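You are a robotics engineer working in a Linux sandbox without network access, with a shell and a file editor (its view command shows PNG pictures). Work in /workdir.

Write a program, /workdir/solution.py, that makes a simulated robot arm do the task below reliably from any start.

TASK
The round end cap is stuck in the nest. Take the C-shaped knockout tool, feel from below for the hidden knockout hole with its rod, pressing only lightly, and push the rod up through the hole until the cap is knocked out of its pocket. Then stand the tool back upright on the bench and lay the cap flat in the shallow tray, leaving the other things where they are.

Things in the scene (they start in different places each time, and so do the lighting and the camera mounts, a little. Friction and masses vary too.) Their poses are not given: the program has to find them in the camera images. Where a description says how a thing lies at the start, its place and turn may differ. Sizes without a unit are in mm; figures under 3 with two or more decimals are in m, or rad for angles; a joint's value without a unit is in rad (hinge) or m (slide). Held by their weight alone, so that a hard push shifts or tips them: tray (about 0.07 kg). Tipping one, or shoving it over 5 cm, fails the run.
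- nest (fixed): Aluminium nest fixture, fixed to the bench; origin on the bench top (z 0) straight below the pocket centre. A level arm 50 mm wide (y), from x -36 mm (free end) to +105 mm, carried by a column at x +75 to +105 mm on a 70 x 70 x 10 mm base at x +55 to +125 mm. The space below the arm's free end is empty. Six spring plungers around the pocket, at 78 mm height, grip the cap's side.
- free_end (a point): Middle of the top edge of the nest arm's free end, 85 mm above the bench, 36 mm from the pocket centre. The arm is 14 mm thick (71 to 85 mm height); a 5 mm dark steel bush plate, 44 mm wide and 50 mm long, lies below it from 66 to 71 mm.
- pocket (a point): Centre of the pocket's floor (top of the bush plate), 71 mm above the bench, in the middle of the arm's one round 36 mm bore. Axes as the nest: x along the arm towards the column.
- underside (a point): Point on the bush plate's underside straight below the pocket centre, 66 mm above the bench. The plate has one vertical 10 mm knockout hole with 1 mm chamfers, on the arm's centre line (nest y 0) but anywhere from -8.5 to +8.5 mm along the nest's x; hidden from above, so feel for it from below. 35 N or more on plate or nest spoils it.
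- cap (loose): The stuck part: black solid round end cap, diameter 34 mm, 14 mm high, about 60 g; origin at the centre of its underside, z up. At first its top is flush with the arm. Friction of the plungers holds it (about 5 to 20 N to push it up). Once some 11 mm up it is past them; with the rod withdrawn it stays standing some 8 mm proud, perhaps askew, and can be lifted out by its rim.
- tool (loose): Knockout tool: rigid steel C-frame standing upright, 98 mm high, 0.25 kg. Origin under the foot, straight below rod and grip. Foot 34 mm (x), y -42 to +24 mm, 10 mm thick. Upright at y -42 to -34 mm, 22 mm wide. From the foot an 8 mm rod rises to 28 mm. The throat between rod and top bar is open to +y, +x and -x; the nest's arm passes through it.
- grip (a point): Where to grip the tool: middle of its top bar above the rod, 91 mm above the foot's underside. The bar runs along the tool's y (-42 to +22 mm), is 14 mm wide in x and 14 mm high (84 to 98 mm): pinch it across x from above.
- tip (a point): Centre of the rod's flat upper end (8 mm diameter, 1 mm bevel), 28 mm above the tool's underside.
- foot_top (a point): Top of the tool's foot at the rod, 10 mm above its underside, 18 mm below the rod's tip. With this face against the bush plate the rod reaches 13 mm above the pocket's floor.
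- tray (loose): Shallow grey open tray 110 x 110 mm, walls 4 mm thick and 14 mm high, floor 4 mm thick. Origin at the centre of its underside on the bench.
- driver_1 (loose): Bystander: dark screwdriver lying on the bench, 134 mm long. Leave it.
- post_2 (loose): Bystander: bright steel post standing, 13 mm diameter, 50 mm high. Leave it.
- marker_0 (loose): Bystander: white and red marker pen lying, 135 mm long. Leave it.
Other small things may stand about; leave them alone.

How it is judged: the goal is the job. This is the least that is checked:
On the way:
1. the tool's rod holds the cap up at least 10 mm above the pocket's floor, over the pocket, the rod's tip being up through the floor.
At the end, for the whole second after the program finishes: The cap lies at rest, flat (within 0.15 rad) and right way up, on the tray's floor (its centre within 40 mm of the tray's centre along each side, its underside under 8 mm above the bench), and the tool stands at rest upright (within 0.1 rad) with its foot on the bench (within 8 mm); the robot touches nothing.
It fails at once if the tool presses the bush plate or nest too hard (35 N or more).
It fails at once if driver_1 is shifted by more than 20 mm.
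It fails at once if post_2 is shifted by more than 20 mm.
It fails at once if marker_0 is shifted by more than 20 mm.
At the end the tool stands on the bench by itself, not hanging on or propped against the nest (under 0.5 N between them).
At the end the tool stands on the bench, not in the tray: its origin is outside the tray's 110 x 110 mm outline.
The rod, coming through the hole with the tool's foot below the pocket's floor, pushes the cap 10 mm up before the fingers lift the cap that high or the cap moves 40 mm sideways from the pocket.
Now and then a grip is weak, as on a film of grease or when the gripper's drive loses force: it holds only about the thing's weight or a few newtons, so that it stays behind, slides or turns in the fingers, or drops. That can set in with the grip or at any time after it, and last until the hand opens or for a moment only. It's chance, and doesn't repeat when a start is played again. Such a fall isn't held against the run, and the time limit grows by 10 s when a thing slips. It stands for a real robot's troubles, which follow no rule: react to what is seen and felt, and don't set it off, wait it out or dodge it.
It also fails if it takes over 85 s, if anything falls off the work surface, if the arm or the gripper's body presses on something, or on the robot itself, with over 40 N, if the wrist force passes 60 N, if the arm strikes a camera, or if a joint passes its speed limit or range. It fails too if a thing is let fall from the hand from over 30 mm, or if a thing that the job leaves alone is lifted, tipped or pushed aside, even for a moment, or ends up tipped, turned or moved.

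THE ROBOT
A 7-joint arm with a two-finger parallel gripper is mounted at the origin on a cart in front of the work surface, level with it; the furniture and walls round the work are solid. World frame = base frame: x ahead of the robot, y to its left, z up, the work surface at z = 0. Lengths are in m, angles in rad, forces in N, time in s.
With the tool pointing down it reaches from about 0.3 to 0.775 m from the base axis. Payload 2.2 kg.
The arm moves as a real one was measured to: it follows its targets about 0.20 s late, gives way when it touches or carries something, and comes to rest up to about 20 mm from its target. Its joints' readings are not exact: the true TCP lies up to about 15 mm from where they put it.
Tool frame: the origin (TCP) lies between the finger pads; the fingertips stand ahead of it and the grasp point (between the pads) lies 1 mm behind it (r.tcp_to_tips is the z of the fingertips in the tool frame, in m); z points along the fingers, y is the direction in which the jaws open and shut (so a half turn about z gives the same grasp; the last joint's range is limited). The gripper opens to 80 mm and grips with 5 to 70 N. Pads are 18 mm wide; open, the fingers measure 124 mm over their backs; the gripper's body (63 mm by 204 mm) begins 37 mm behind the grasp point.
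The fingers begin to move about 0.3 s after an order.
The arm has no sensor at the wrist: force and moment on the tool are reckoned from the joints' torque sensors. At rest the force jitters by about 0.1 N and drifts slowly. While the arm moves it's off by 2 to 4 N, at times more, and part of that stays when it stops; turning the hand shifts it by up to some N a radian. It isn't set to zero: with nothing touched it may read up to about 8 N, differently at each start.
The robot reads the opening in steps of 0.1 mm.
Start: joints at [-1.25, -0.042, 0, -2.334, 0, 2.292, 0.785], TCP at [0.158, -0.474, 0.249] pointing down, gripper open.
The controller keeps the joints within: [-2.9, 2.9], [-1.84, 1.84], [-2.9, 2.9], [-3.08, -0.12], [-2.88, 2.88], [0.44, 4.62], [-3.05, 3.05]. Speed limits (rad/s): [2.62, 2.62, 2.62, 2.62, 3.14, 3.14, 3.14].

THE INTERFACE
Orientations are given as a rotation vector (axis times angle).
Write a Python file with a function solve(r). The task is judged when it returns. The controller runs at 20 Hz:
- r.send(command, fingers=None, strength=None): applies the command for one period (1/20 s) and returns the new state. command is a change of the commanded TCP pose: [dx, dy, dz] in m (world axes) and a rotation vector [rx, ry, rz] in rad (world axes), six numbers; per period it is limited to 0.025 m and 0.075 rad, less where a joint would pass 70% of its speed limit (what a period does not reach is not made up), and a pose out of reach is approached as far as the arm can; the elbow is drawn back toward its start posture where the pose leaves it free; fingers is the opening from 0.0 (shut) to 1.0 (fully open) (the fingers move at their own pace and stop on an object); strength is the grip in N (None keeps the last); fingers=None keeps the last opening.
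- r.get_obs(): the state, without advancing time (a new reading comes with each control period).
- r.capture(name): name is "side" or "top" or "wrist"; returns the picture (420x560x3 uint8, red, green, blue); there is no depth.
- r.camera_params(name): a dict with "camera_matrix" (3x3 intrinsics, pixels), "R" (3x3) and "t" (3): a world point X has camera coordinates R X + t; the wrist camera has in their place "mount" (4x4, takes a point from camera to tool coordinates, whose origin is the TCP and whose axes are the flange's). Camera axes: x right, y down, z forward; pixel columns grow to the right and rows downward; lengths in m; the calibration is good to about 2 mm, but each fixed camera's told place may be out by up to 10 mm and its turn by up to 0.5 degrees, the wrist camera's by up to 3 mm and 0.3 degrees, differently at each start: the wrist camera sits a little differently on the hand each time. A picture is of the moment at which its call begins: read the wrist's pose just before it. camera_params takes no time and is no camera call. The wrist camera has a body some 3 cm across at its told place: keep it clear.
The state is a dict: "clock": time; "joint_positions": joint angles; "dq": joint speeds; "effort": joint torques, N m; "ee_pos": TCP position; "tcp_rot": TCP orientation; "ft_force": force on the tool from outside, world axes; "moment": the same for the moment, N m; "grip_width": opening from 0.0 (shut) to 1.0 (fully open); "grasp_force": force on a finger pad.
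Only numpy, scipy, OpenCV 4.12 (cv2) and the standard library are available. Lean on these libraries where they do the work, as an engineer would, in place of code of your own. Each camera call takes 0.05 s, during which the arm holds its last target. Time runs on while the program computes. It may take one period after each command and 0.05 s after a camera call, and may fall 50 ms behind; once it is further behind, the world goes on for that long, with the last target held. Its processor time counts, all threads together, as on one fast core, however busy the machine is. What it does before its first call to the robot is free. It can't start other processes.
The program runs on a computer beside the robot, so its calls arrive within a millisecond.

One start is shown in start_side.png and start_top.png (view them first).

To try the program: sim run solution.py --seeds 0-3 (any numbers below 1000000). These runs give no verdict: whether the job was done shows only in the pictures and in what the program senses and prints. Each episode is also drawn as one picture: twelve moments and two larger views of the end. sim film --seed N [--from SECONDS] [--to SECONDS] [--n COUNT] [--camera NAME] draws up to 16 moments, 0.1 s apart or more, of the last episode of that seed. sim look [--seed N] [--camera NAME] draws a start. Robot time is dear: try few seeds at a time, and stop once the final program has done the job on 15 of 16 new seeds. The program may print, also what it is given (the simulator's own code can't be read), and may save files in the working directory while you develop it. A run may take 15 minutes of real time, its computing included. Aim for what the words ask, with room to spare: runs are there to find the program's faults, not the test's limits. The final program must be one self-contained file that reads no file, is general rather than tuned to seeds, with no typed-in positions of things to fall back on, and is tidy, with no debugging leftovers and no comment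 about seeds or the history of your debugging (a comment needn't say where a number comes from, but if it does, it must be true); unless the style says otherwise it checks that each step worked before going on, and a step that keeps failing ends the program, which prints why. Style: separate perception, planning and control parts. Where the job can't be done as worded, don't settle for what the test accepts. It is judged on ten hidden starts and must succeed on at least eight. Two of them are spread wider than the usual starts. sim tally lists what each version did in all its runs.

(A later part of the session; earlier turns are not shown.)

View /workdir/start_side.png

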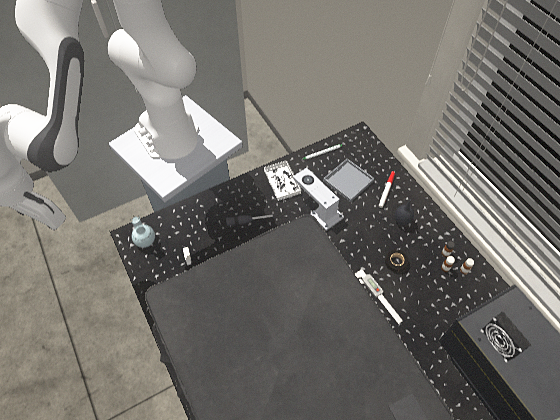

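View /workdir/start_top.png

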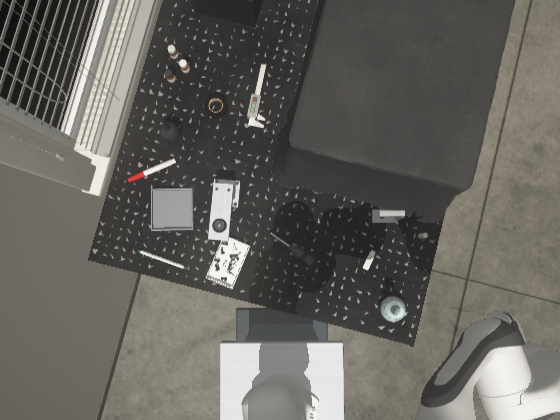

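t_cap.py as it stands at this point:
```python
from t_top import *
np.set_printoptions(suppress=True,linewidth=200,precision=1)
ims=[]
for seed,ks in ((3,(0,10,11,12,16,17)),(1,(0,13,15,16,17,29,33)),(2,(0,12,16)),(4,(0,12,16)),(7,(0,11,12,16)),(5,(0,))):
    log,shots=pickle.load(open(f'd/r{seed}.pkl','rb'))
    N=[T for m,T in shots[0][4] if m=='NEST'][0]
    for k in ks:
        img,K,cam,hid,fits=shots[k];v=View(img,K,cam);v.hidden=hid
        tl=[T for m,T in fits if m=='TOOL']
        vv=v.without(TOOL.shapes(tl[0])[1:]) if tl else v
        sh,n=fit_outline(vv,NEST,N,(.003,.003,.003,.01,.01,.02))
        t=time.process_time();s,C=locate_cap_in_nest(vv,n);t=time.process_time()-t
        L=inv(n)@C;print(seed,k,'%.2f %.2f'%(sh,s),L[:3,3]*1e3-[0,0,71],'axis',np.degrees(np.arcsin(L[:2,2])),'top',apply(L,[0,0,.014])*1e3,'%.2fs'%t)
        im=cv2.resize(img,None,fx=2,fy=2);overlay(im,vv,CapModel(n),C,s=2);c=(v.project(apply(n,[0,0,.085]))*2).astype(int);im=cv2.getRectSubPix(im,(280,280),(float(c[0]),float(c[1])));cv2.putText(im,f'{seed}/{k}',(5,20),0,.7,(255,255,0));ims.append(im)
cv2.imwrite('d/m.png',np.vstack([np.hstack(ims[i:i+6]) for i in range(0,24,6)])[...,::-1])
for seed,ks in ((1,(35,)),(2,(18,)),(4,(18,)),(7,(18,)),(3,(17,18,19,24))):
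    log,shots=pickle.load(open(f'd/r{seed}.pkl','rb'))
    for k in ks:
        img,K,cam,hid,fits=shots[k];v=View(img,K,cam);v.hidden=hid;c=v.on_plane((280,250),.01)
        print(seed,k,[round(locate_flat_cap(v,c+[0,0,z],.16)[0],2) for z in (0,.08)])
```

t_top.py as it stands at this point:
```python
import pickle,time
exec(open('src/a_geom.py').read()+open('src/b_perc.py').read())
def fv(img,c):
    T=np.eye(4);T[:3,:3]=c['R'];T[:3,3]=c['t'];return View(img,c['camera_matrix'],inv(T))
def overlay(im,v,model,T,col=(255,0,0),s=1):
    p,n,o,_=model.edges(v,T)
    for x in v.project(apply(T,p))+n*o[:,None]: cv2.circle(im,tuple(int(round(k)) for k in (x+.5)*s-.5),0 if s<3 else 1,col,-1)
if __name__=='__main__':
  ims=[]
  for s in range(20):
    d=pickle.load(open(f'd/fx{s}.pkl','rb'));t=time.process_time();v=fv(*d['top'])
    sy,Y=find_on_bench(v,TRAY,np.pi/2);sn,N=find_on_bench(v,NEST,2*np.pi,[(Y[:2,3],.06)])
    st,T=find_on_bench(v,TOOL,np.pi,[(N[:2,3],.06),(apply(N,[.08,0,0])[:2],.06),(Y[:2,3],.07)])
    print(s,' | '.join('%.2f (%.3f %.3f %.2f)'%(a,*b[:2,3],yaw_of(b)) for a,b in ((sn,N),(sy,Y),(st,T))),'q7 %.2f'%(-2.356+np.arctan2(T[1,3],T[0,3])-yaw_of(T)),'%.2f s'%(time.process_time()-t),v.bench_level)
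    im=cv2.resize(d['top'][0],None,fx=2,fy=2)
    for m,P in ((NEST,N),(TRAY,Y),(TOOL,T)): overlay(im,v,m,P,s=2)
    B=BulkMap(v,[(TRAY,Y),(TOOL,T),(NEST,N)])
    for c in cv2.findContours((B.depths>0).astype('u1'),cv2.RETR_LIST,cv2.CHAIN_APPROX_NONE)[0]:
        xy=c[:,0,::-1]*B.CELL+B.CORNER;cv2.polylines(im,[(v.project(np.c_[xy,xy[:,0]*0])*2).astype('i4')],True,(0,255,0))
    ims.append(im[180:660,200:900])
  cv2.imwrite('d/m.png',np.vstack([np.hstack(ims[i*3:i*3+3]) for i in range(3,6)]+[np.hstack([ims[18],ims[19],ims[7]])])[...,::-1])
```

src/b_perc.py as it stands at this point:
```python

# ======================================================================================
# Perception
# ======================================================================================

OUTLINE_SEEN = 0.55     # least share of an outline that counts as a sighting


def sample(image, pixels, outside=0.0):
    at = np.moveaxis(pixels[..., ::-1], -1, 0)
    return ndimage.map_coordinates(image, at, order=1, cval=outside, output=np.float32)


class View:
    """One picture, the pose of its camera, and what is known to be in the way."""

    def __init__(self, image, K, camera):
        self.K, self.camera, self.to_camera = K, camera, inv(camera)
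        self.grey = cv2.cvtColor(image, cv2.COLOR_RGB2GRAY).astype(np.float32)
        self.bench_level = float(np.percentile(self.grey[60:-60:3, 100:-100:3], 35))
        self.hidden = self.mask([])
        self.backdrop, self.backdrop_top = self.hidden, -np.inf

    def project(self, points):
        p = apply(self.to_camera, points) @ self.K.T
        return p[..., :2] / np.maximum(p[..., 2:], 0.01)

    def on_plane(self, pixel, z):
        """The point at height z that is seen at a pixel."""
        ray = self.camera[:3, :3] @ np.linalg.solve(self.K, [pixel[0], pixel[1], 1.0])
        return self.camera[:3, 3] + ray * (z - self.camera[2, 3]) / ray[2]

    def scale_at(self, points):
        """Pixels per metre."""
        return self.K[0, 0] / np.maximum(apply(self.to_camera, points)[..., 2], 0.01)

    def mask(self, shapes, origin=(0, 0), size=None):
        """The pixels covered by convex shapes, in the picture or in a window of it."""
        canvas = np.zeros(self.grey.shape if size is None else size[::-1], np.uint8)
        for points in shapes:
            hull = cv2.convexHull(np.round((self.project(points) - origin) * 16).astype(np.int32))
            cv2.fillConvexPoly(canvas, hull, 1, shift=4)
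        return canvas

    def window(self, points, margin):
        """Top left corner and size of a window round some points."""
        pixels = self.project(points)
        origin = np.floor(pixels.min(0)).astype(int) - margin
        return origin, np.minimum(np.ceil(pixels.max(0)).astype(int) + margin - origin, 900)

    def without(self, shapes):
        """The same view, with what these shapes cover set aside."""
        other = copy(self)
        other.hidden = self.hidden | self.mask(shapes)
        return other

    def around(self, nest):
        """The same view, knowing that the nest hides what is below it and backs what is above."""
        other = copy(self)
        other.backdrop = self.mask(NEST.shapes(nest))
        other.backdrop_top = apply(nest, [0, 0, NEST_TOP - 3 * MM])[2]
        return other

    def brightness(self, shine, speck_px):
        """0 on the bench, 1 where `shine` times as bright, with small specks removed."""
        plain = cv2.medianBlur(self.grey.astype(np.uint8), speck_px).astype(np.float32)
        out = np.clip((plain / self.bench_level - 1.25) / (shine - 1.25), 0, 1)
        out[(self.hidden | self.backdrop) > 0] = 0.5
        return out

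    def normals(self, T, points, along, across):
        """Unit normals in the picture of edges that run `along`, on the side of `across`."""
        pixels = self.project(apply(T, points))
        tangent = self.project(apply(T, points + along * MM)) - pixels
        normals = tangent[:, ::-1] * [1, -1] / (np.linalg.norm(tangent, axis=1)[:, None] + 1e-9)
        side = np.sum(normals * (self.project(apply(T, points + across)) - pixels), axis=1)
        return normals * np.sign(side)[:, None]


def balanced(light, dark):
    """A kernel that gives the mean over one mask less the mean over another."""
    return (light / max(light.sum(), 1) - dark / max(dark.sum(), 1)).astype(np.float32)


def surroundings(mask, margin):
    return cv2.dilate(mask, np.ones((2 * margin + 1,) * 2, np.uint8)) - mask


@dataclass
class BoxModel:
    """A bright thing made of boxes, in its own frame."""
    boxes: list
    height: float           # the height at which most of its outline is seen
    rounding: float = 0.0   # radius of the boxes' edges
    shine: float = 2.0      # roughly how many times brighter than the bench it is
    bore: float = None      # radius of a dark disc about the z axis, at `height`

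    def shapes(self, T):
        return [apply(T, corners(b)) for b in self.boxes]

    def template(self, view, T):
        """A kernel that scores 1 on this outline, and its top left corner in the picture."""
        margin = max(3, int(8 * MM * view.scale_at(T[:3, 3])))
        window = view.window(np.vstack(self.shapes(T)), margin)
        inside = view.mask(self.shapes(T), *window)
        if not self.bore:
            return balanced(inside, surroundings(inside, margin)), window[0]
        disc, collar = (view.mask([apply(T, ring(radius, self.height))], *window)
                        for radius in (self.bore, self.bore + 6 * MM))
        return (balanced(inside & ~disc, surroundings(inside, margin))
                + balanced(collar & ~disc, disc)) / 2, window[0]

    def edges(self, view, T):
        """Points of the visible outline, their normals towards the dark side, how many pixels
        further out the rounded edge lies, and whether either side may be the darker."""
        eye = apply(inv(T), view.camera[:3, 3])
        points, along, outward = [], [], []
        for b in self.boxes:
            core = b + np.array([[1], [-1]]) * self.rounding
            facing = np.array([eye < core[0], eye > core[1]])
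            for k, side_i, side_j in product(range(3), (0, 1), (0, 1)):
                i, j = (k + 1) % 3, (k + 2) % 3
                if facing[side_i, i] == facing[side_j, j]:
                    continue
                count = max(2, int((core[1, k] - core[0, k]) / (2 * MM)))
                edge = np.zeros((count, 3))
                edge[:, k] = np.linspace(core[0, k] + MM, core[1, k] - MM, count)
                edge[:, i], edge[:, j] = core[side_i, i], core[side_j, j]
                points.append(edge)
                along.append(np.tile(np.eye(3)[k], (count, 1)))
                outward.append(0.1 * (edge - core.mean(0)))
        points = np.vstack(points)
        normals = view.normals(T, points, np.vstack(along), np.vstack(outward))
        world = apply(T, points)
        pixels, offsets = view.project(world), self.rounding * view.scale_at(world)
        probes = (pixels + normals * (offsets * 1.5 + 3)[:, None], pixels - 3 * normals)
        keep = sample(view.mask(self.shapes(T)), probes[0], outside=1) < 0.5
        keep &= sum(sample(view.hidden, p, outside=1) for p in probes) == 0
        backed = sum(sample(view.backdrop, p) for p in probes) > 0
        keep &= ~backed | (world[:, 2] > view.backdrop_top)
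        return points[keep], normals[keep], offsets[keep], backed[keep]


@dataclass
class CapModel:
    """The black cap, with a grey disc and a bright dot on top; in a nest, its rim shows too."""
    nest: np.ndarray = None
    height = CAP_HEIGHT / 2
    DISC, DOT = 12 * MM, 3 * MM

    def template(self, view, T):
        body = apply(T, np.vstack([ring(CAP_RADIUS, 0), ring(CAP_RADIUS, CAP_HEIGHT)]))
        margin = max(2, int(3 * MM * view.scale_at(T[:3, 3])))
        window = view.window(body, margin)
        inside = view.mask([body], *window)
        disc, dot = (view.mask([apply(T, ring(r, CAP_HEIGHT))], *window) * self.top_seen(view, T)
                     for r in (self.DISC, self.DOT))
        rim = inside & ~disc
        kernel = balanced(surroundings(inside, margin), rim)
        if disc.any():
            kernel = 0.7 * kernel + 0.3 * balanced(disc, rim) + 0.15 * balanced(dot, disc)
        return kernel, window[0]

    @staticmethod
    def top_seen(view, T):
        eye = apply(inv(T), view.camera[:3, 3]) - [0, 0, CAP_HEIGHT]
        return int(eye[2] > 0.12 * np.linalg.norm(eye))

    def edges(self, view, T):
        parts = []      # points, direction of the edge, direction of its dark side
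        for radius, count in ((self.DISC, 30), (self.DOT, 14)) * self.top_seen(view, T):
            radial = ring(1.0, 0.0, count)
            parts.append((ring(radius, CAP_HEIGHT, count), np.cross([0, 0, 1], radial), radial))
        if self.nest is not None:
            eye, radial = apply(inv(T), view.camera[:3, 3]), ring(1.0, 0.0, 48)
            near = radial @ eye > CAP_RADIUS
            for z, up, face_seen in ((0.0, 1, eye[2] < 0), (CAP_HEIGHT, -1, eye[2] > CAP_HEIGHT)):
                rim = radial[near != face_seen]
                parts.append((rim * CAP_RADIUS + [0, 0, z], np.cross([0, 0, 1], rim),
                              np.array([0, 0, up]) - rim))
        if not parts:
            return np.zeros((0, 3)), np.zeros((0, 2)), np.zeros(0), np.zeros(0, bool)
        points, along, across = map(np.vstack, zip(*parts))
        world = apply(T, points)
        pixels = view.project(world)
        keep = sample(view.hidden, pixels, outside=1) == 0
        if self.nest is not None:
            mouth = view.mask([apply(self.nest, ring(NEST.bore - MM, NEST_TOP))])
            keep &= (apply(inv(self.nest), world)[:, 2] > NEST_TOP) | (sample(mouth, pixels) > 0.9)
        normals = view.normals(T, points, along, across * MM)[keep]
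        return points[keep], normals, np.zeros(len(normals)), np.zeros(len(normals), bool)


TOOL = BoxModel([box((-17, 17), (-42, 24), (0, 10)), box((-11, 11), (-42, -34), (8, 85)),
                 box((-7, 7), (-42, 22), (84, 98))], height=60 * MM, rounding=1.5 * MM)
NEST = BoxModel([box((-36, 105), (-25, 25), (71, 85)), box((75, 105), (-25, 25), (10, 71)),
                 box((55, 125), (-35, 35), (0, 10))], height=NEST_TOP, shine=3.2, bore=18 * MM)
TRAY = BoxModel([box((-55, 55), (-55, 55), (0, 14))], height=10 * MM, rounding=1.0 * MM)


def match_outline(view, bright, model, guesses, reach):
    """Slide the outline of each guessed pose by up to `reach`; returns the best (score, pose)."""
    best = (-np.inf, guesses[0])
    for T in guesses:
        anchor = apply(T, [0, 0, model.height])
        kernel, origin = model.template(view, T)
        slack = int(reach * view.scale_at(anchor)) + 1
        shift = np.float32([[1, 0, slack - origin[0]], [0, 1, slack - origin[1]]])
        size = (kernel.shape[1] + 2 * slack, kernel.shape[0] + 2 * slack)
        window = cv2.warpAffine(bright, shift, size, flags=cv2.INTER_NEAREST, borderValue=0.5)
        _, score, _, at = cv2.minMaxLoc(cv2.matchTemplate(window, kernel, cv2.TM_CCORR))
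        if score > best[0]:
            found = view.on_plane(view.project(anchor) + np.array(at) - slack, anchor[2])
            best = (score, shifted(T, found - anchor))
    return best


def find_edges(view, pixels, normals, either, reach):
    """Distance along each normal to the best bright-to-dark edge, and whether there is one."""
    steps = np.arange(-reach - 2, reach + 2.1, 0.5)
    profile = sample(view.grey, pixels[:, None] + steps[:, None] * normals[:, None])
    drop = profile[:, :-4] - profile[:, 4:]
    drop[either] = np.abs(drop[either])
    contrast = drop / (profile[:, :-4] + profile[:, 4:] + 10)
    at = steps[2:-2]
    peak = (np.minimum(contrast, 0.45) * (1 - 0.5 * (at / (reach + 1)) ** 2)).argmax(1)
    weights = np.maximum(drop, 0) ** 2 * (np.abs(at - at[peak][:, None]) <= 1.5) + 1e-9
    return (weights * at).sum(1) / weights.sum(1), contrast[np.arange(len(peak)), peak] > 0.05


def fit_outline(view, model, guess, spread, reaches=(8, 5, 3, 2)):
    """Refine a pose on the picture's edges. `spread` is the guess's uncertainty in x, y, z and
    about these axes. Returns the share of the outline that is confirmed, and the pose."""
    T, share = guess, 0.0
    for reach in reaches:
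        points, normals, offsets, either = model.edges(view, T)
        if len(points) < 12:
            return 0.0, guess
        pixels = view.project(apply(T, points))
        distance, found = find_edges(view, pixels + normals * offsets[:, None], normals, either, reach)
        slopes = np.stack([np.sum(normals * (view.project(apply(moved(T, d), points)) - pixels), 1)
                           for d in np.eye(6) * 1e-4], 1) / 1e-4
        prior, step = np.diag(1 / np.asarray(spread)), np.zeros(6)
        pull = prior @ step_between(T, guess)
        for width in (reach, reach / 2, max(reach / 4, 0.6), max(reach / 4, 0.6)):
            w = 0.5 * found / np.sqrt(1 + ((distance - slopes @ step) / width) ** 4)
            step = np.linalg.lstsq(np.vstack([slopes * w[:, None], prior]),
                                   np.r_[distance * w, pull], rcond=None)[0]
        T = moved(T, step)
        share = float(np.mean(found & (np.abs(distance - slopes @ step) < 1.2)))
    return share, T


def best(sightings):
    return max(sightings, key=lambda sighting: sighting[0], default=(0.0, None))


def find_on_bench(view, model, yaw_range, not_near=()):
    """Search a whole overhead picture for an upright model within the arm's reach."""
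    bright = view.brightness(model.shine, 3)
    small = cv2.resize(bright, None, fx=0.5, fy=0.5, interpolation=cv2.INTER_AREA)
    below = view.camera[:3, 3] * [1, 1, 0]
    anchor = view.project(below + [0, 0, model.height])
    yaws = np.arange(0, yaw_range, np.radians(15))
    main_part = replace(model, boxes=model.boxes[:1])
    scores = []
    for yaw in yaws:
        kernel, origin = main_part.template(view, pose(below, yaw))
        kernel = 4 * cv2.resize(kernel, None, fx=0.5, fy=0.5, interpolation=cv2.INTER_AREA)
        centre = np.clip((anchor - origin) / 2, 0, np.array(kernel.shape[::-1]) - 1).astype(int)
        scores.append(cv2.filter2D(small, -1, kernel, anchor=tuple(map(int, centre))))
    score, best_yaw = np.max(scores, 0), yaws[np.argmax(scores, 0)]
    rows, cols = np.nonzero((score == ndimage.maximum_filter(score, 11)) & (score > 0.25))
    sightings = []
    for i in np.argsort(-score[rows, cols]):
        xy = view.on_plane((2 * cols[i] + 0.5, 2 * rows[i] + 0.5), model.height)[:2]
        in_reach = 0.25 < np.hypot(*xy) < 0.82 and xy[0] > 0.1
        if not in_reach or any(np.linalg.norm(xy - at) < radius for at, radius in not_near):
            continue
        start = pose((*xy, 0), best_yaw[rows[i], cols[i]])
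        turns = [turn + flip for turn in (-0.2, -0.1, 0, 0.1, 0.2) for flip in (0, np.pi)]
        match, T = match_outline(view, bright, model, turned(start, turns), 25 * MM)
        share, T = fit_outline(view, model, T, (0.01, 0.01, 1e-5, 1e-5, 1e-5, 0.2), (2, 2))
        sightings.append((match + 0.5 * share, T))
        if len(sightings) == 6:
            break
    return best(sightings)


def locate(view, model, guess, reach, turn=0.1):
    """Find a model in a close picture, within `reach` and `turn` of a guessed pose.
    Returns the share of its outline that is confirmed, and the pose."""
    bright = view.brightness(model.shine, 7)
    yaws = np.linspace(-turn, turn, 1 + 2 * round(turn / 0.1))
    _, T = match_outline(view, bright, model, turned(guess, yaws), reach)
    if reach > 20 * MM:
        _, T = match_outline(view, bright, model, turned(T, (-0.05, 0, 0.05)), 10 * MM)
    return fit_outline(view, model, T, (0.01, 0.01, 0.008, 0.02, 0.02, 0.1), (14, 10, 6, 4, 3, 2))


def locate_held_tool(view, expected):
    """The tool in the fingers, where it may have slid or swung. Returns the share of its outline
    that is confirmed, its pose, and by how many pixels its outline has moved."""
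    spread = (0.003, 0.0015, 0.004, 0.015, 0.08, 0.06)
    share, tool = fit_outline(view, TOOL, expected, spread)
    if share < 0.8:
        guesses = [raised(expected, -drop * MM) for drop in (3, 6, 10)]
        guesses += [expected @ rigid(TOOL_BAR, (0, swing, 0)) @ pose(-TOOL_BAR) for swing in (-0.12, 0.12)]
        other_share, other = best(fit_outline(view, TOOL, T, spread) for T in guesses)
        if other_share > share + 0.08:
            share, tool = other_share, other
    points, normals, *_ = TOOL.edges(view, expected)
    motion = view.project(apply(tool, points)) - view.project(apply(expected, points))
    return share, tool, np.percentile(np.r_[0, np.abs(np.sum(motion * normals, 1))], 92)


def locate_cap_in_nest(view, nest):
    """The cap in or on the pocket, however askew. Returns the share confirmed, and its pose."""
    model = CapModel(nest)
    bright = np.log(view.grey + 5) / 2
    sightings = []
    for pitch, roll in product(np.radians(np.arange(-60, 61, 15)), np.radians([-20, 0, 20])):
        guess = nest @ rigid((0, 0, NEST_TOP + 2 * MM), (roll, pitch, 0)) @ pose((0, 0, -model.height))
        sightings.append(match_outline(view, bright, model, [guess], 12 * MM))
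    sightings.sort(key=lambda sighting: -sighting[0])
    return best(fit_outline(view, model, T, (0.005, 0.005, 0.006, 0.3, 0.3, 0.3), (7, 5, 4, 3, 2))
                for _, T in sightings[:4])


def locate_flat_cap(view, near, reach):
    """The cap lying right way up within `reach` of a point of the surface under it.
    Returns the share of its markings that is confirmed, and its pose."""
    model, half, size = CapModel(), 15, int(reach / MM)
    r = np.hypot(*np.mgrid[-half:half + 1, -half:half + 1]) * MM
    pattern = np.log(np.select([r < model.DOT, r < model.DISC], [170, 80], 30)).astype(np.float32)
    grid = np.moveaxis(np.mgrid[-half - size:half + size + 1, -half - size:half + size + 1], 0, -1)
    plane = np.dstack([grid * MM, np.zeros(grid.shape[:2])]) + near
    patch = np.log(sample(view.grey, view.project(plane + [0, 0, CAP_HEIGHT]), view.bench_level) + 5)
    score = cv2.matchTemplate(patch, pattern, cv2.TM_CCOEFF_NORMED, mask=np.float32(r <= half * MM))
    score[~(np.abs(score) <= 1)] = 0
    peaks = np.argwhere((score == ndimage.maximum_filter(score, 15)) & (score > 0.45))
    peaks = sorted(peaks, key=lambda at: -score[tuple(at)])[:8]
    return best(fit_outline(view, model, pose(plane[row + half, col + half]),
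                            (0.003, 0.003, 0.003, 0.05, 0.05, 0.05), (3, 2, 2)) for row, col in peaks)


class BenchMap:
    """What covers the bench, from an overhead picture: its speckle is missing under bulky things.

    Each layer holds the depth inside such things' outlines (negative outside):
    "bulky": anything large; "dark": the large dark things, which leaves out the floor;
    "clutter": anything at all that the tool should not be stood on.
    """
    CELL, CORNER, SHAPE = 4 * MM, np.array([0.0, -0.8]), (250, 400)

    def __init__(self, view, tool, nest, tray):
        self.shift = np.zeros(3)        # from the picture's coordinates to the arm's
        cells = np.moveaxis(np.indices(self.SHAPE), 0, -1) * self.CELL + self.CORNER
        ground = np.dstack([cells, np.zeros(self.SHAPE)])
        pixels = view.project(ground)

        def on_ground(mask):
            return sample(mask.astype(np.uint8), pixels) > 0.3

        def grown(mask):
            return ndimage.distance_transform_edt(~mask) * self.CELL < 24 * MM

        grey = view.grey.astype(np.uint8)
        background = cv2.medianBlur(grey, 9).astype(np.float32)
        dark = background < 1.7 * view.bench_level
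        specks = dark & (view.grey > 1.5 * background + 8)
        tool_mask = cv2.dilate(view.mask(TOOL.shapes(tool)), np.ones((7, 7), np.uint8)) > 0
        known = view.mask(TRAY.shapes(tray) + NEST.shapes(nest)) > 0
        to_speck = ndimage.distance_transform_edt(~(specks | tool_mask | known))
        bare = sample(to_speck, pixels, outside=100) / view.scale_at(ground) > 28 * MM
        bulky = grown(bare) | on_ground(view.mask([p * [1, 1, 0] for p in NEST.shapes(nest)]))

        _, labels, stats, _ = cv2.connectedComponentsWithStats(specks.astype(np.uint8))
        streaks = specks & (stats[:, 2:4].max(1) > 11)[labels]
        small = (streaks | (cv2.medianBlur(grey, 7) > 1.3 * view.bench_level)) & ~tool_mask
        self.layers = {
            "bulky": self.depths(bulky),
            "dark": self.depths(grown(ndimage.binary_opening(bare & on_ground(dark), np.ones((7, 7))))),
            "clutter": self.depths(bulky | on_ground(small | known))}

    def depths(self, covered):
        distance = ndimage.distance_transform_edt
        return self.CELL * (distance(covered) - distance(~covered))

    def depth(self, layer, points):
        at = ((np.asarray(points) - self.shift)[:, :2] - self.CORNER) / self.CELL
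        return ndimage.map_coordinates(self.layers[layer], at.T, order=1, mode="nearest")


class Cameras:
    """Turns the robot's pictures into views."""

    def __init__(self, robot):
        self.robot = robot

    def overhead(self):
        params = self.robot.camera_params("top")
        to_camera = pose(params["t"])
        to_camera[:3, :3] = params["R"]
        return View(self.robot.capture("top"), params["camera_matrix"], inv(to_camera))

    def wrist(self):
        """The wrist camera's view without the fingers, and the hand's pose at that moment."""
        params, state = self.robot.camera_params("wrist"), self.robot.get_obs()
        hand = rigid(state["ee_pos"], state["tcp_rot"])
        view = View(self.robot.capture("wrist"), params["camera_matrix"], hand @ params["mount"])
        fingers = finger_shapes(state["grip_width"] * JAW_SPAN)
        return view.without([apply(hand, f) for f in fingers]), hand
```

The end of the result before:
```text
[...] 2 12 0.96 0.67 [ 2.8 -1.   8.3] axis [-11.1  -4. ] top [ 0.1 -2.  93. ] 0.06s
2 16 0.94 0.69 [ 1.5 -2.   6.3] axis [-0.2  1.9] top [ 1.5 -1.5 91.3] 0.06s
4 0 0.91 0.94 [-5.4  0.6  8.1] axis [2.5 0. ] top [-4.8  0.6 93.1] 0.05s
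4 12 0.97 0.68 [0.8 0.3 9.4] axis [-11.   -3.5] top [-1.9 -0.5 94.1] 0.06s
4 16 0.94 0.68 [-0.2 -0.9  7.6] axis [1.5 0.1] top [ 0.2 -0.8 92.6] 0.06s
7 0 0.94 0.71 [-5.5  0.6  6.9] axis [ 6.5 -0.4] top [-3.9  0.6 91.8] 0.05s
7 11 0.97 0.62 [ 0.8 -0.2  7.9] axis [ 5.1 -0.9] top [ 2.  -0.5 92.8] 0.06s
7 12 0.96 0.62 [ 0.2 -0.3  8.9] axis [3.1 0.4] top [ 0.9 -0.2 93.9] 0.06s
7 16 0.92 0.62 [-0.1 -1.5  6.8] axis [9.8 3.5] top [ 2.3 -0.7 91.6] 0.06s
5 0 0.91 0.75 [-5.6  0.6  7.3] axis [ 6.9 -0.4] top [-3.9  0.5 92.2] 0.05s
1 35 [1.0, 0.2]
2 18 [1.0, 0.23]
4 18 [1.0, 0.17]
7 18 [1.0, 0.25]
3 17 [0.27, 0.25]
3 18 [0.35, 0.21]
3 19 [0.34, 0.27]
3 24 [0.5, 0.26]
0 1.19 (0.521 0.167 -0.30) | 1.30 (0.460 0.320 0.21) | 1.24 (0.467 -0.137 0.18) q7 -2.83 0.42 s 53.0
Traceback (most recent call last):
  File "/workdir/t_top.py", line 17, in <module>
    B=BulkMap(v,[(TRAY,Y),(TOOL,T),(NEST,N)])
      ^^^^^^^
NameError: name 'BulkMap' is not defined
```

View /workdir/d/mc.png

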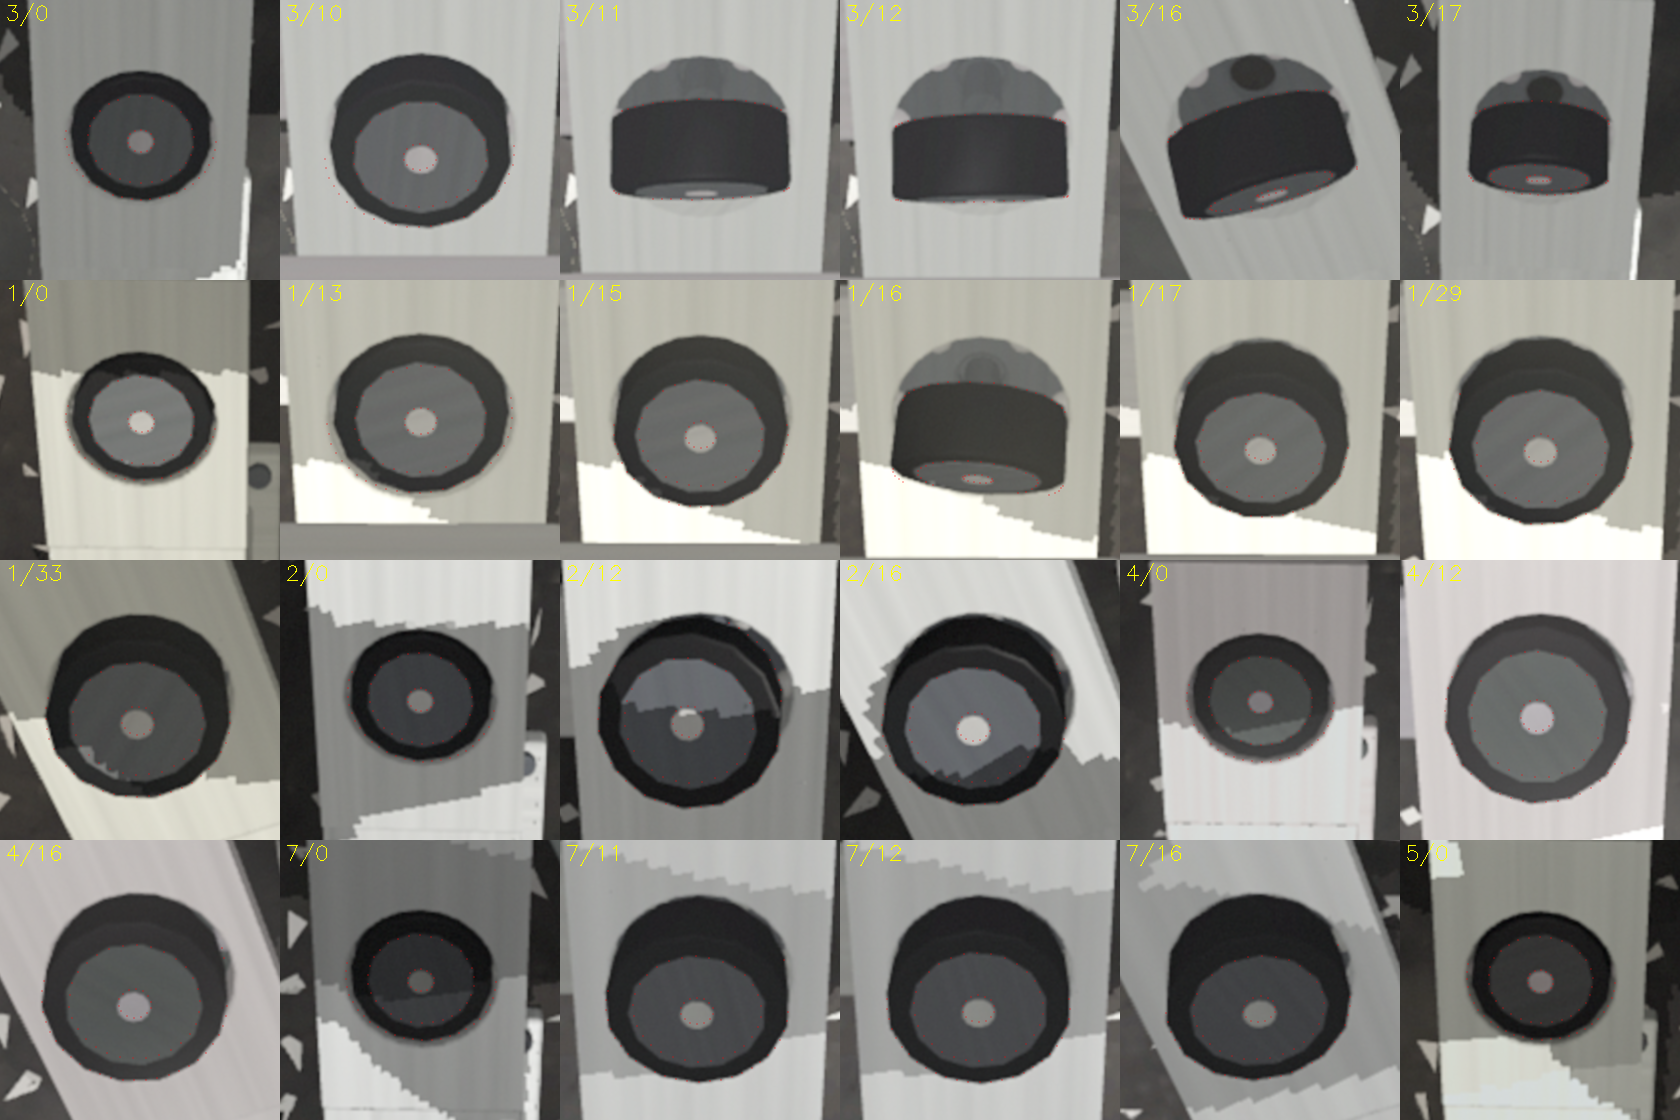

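```bash
cd /workdir; sed -i 's/B=BulkMap(v,\[(TRAY,Y),(TOOL,T),(NEST,N)\])/B=BenchMap(v,T,N,Y)/; s/B.depths>0/B.layers["dark"]>0/' t_top.py; cat > t_cal.py <<'E'
from t_top import *
np.set_printoptions(suppress=True,linewidth=200,precision=2)
ims=[]
for seed,k in ((1,0),(2,0),(3,0),(4,0),(5,0),(7,0),(3,5),(5,5),(5,8),(7,5)):
    log,shots=pickle.load(open(f'd/r{seed}.pkl','rb'));N=[T for m,T in shots[0][4] if m=='NEST'][0]
    img,K,cam,hid,fits=shots[k];v=View(img,K,cam);v.hidden=hid
    tl=[T for m,T in fits if m=='TOOL'];vv=v.without(TOOL.shapes(tl[0])) if tl else v
    sh,N=fit_outline(vv,NEST,N,(.01,.01,.01,.02,.02,.05));out=[]
    for r,sg,sl in ((3,1,slice(None)),(12.3,1,slice(None)),(17,-1,slice(None))):
        a=np.linspace(0,2*np.pi,96,endpoint=False);rs=r+np.arange(-1.6,1.61,.05)
        P=np.stack([np.outer(np.cos(a),rs),np.outer(np.sin(a),rs),np.full((96,len(rs)),85.)],-1)*1e-3
        pr=sample(v.grey,v.project(apply(N,P)));g=np.maximum(-sg*np.gradient(pr,axis=1),0)**2+1e-9;R=(g*rs).sum(1)/g.sum(1)
        m=np.ones(96,bool) if r<17 else np.cos(a)>-.1
        A=np.c_[np.ones(96),np.cos(a),np.sin(a)];out.append(np.linalg.lstsq(A[m],R[m],rcond=None)[0])
    print(seed,k,*out)
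    g=np.mgrid[-22:22:.11,-22:22:.11];P=np.stack([g[0],g[1],g[0]*0+85],-1)*1e-3
    im=sample(v.grey,v.project(apply(N,P)));ims.append(np.clip(255*(im/200)**.6,0,255).astype('u1'))
cv2.imwrite('d/m.png',np.vstack([np.hstack(ims[:5]),np.hstack(ims[5:])]))
E
python3 t_cal.py
```

View /workdir/d/m.png

```text
1 0 [2.99 0.51 0.02] [12.41  0.29  0.07] [17.47 -0.31  0.09]
2 0 [ 3.    0.2  -0.12] [12.32  0.01 -0.07] [16.75 -0.57  0.05]
3 0 [ 3.02  0.25 -0.05] [12.37  0.09 -0.01] [16.4  -0.24  0.04]
4 0 [ 2.97  0.29 -0.08] [12.31  0.08 -0.05] [17.36  0.02  0.11]
5 0 [ 2.98  0.28 -0.06] [12.31  0.12 -0.04] [17.12 -0.15 -0.01]
7 0 [ 3.   0.3 -0.1] [12.36  0.07 -0.02] [16.83 -0.18  0.19]
3 5 [3.01 0.33 0.32] [12.29  0.1   0.14] [16.85 -0.99 -0.54]
5 5 [2.98 0.43 0.38] [12.26  0.21  0.2 ] [17.48 -1.04 -0.31]
5 8 [ 3.    0.3  -0.01] [12.3   0.1  -0.01] [16.99 -0.54  0.01]
7 5 [2.98 0.25 0.4 ] [12.26  0.01  0.23] [16.81 -0.8  -0.36]
```

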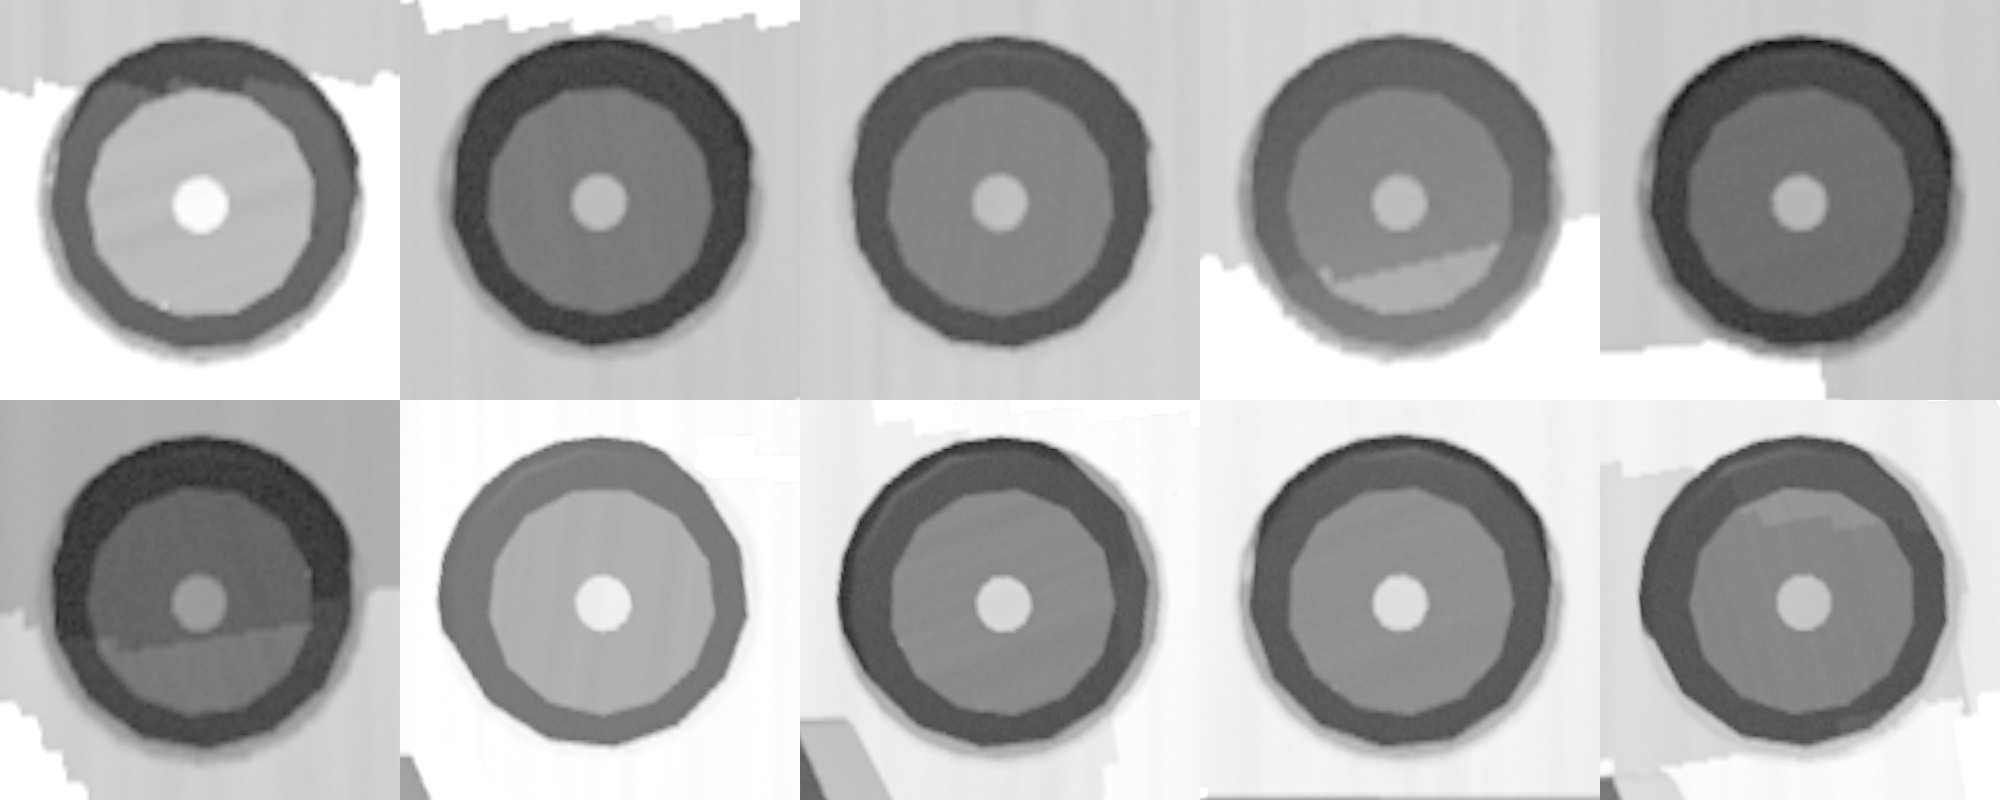

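```bash
cd /workdir; python3 - <<'E'
s=open('src/b_perc.py').read()
s=s.replace("    DISC, DOT = 12 * MM, 3 * MM\n","    DISC, DOT, CORE, ROUNDING = 12.3 * MM, 3 * MM, 15.7 * MM, 1 * MM\n")
a=s.index("        parts = []      # points");b=s.index("TOOL = BoxModel")
s=s[:a]+'''        parts = []      # points, direction of the edge, direction of its dark side, offset

        def add(points, along, across, offset):
            parts.append((points, *(np.broadcast_to(v, points.shape) for v in (along, across)),
                          np.full((len(points), 1), offset)))

        up = np.array([0, 0, 1.0])
        for radius, count in ((self.DISC, 40), (self.DOT, 14)) * self.top_seen(view, T):
            radial = ring(1.0, 0.0, count)
            add(ring(radius, CAP_HEIGHT + 0.2 * MM, count), np.cross(up, radial), radial, 0.0)
        if self.nest is not None:
            eye, radial = apply(inv(T), view.camera[:3, 3]), ring(1.0, 0.0, 60)
            near = radial @ eye > CAP_RADIUS
            low, high = self.ROUNDING, CAP_HEIGHT - self.ROUNDING
            for z, inward, face_seen in ((low, up, eye[2] < 0), (high, -up, eye[2] > CAP_HEIGHT)):
                rim = radial[near != face_seen]
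                add(rim * self.CORE + z * up, np.cross(up, rim), inward - rim, -self.ROUNDING)
            for side in (-1, 1):
                angle = side * np.arccos(min(1, CAP_RADIUS / np.hypot(*eye[:2])))
                flank = pose(yaw=np.arctan2(eye[1], eye[0]) + angle)[:3, 0]
                add(flank * self.CORE + np.linspace(low, high, 7)[:, None] * up, up, -flank,
                    -self.ROUNDING)
        if not parts:
            return np.zeros((0, 3)), np.zeros((0, 2)), np.zeros(0), np.zeros(0, bool)
        points, along, across, offsets = map(np.vstack, zip(*parts))
        world = apply(T, points)
        pixels = view.project(world)
        keep = sample(view.hidden, pixels, outside=1) == 0
        if self.nest is not None:
            mouth = view.mask([apply(self.nest, ring(NEST.bore - 2 * MM, NEST_TOP))])
            keep &= (apply(inv(self.nest), world)[:, 2] > NEST_TOP - 2 * MM) | (sample(mouth, pixels) > 0.9)
        normals = view.normals(T, points, along, across * MM)
        offsets = offsets[:, 0] * view.scale_at(world)
        return points[keep], normals[keep], offsets[keep], np.zeros(keep.sum(), bool)


'''+s[b:]
open('src/b_perc.py','w').write(s)
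E
python3 t_cap.py; cp d/m.png d/mc.png
```

```text
3 0 0.92 1.00 [-1.9  0.1  2.6] axis [ 1.8 -0.1] top [-1.5  0.1 87.6] 0.06s
3 10 0.91 1.00 [-0.3 -0.1  5. ] axis [ 3.7 -0.1] top [ 0.6 -0.1 90. ] 0.06s
3 11 0.91 1.00 [-5.1 -0.2 13.4] axis [49.2  1. ] top [ 5.5  0.1 93.6] 0.06s
3 12 0.93 1.00 [-3.6 -0.2 14.2] axis [53.3  1.5] top [ 7.6  0.2 93.6] 0.06s
3 16 0.93 0.86 [-3.8 -0.4 12.8] axis [49.7  0.7] top [ 6.9 -0.3 92.8] 0.06s
3 17 0.76 0.98 [-3.8 -0.3 12. ] axis [49.9  0.6] top [ 6.9 -0.1 92. ] 0.06s
1 0 0.92 1.00 [-2.2  0.7  3.6] axis [ 1.5 -0.1] top [-1.8  0.7 88.6] 0.06s
1 13 0.93 1.00 [-1.2  0.   1.4] axis [1.5 0.2] top [-0.8  0.1 86.4] 0.06s
1 15 0.89 1.00 [-0.5 -0.   6.2] axis [2.8 0.5] top [ 0.2  0.1 91.2] 0.06s
1 16 0.90 0.88 [-2.8  0.6 13.7] axis [45.6 -4. ] top [ 7.1 -0.3 94.5] 0.06s
1 17 0.89 1.00 [-1.1  0.6 12.1] axis [ 4.1 -1.1] top [-0.1  0.3 97. ] 0.06s
1 29 0.89 1.00 [-0.8  0.1 12.2] axis [0.4 0.7] top [-0.7  0.3 97.2] 0.06s
1 33 0.89 1.00 [-1.   0.4  9.7] axis [ 1.  -0.4] top [-0.8  0.3 94.7] 0.07s
2 0 0.90 0.99 [-2.2  0.4  2.8] axis [ 2.6 -0.8] top [-1.6  0.2 87.8] 0.06s
2 12 0.96 1.00 [ 0.7 -0.8 11.8] axis [-8.8 -5. ] top [-1.4 -2.  96.6] 0.06s
2 16 0.94 0.99 [ 0.1 -1.   9.7] axis [0.  0.6] top [ 0.1 -0.9 94.7] 0.06s
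4 0 0.91 0.82 [-4.8  2.   7.5] axis [ 2.1 -5.3] top [-4.3  0.7 92.5] 0.06s
4 12 0.97 1.00 [-0.6 -0.5 12. ] axis [-9.6  0.7] top [-2.9 -0.3 96.8] 0.06s
4 16 0.94 1.00 [-0.6 -0.6  9.6] axis [ 0.8 -0. ] top [-0.4 -0.6 94.6] 0.06s
7 0 0.94 1.00 [-1.8  0.3  2.5] axis [ 1.9 -0.6] top [-1.3  0.2 87.5] 0.06s
7 11 0.97 1.00 [-1.9 -0.1 12.7] axis [ 6.5 -0.5] top [-0.3 -0.3 97.6] 0.06s
7 12 0.96 1.00 [-1.7 -0.2 12.7] axis [3.8 0.5] top [-0.8 -0.  97.7] 0.07s
7 16 0.92 1.00 [-1.8 -0.5 10.7] axis [10.5  3.2] top [ 0.8  0.3 95.5] 0.06s
5 0 0.91 1.00 [-2.4  0.2  3.4] axis [ 2.8 -0.1] top [-1.7  0.2 88.3] 0.06s
1 35 [1.0, 0.14]
2 18 [1.0, 0.15]
4 18 [1.0, 0.2]
7 18 [1.0, 0.2]
3 17 [0.3, 0.2]
3 18 [0.39, 0.28]
3 19 [0.33, 0.3]
3 24 [0.37, 0.23]
```

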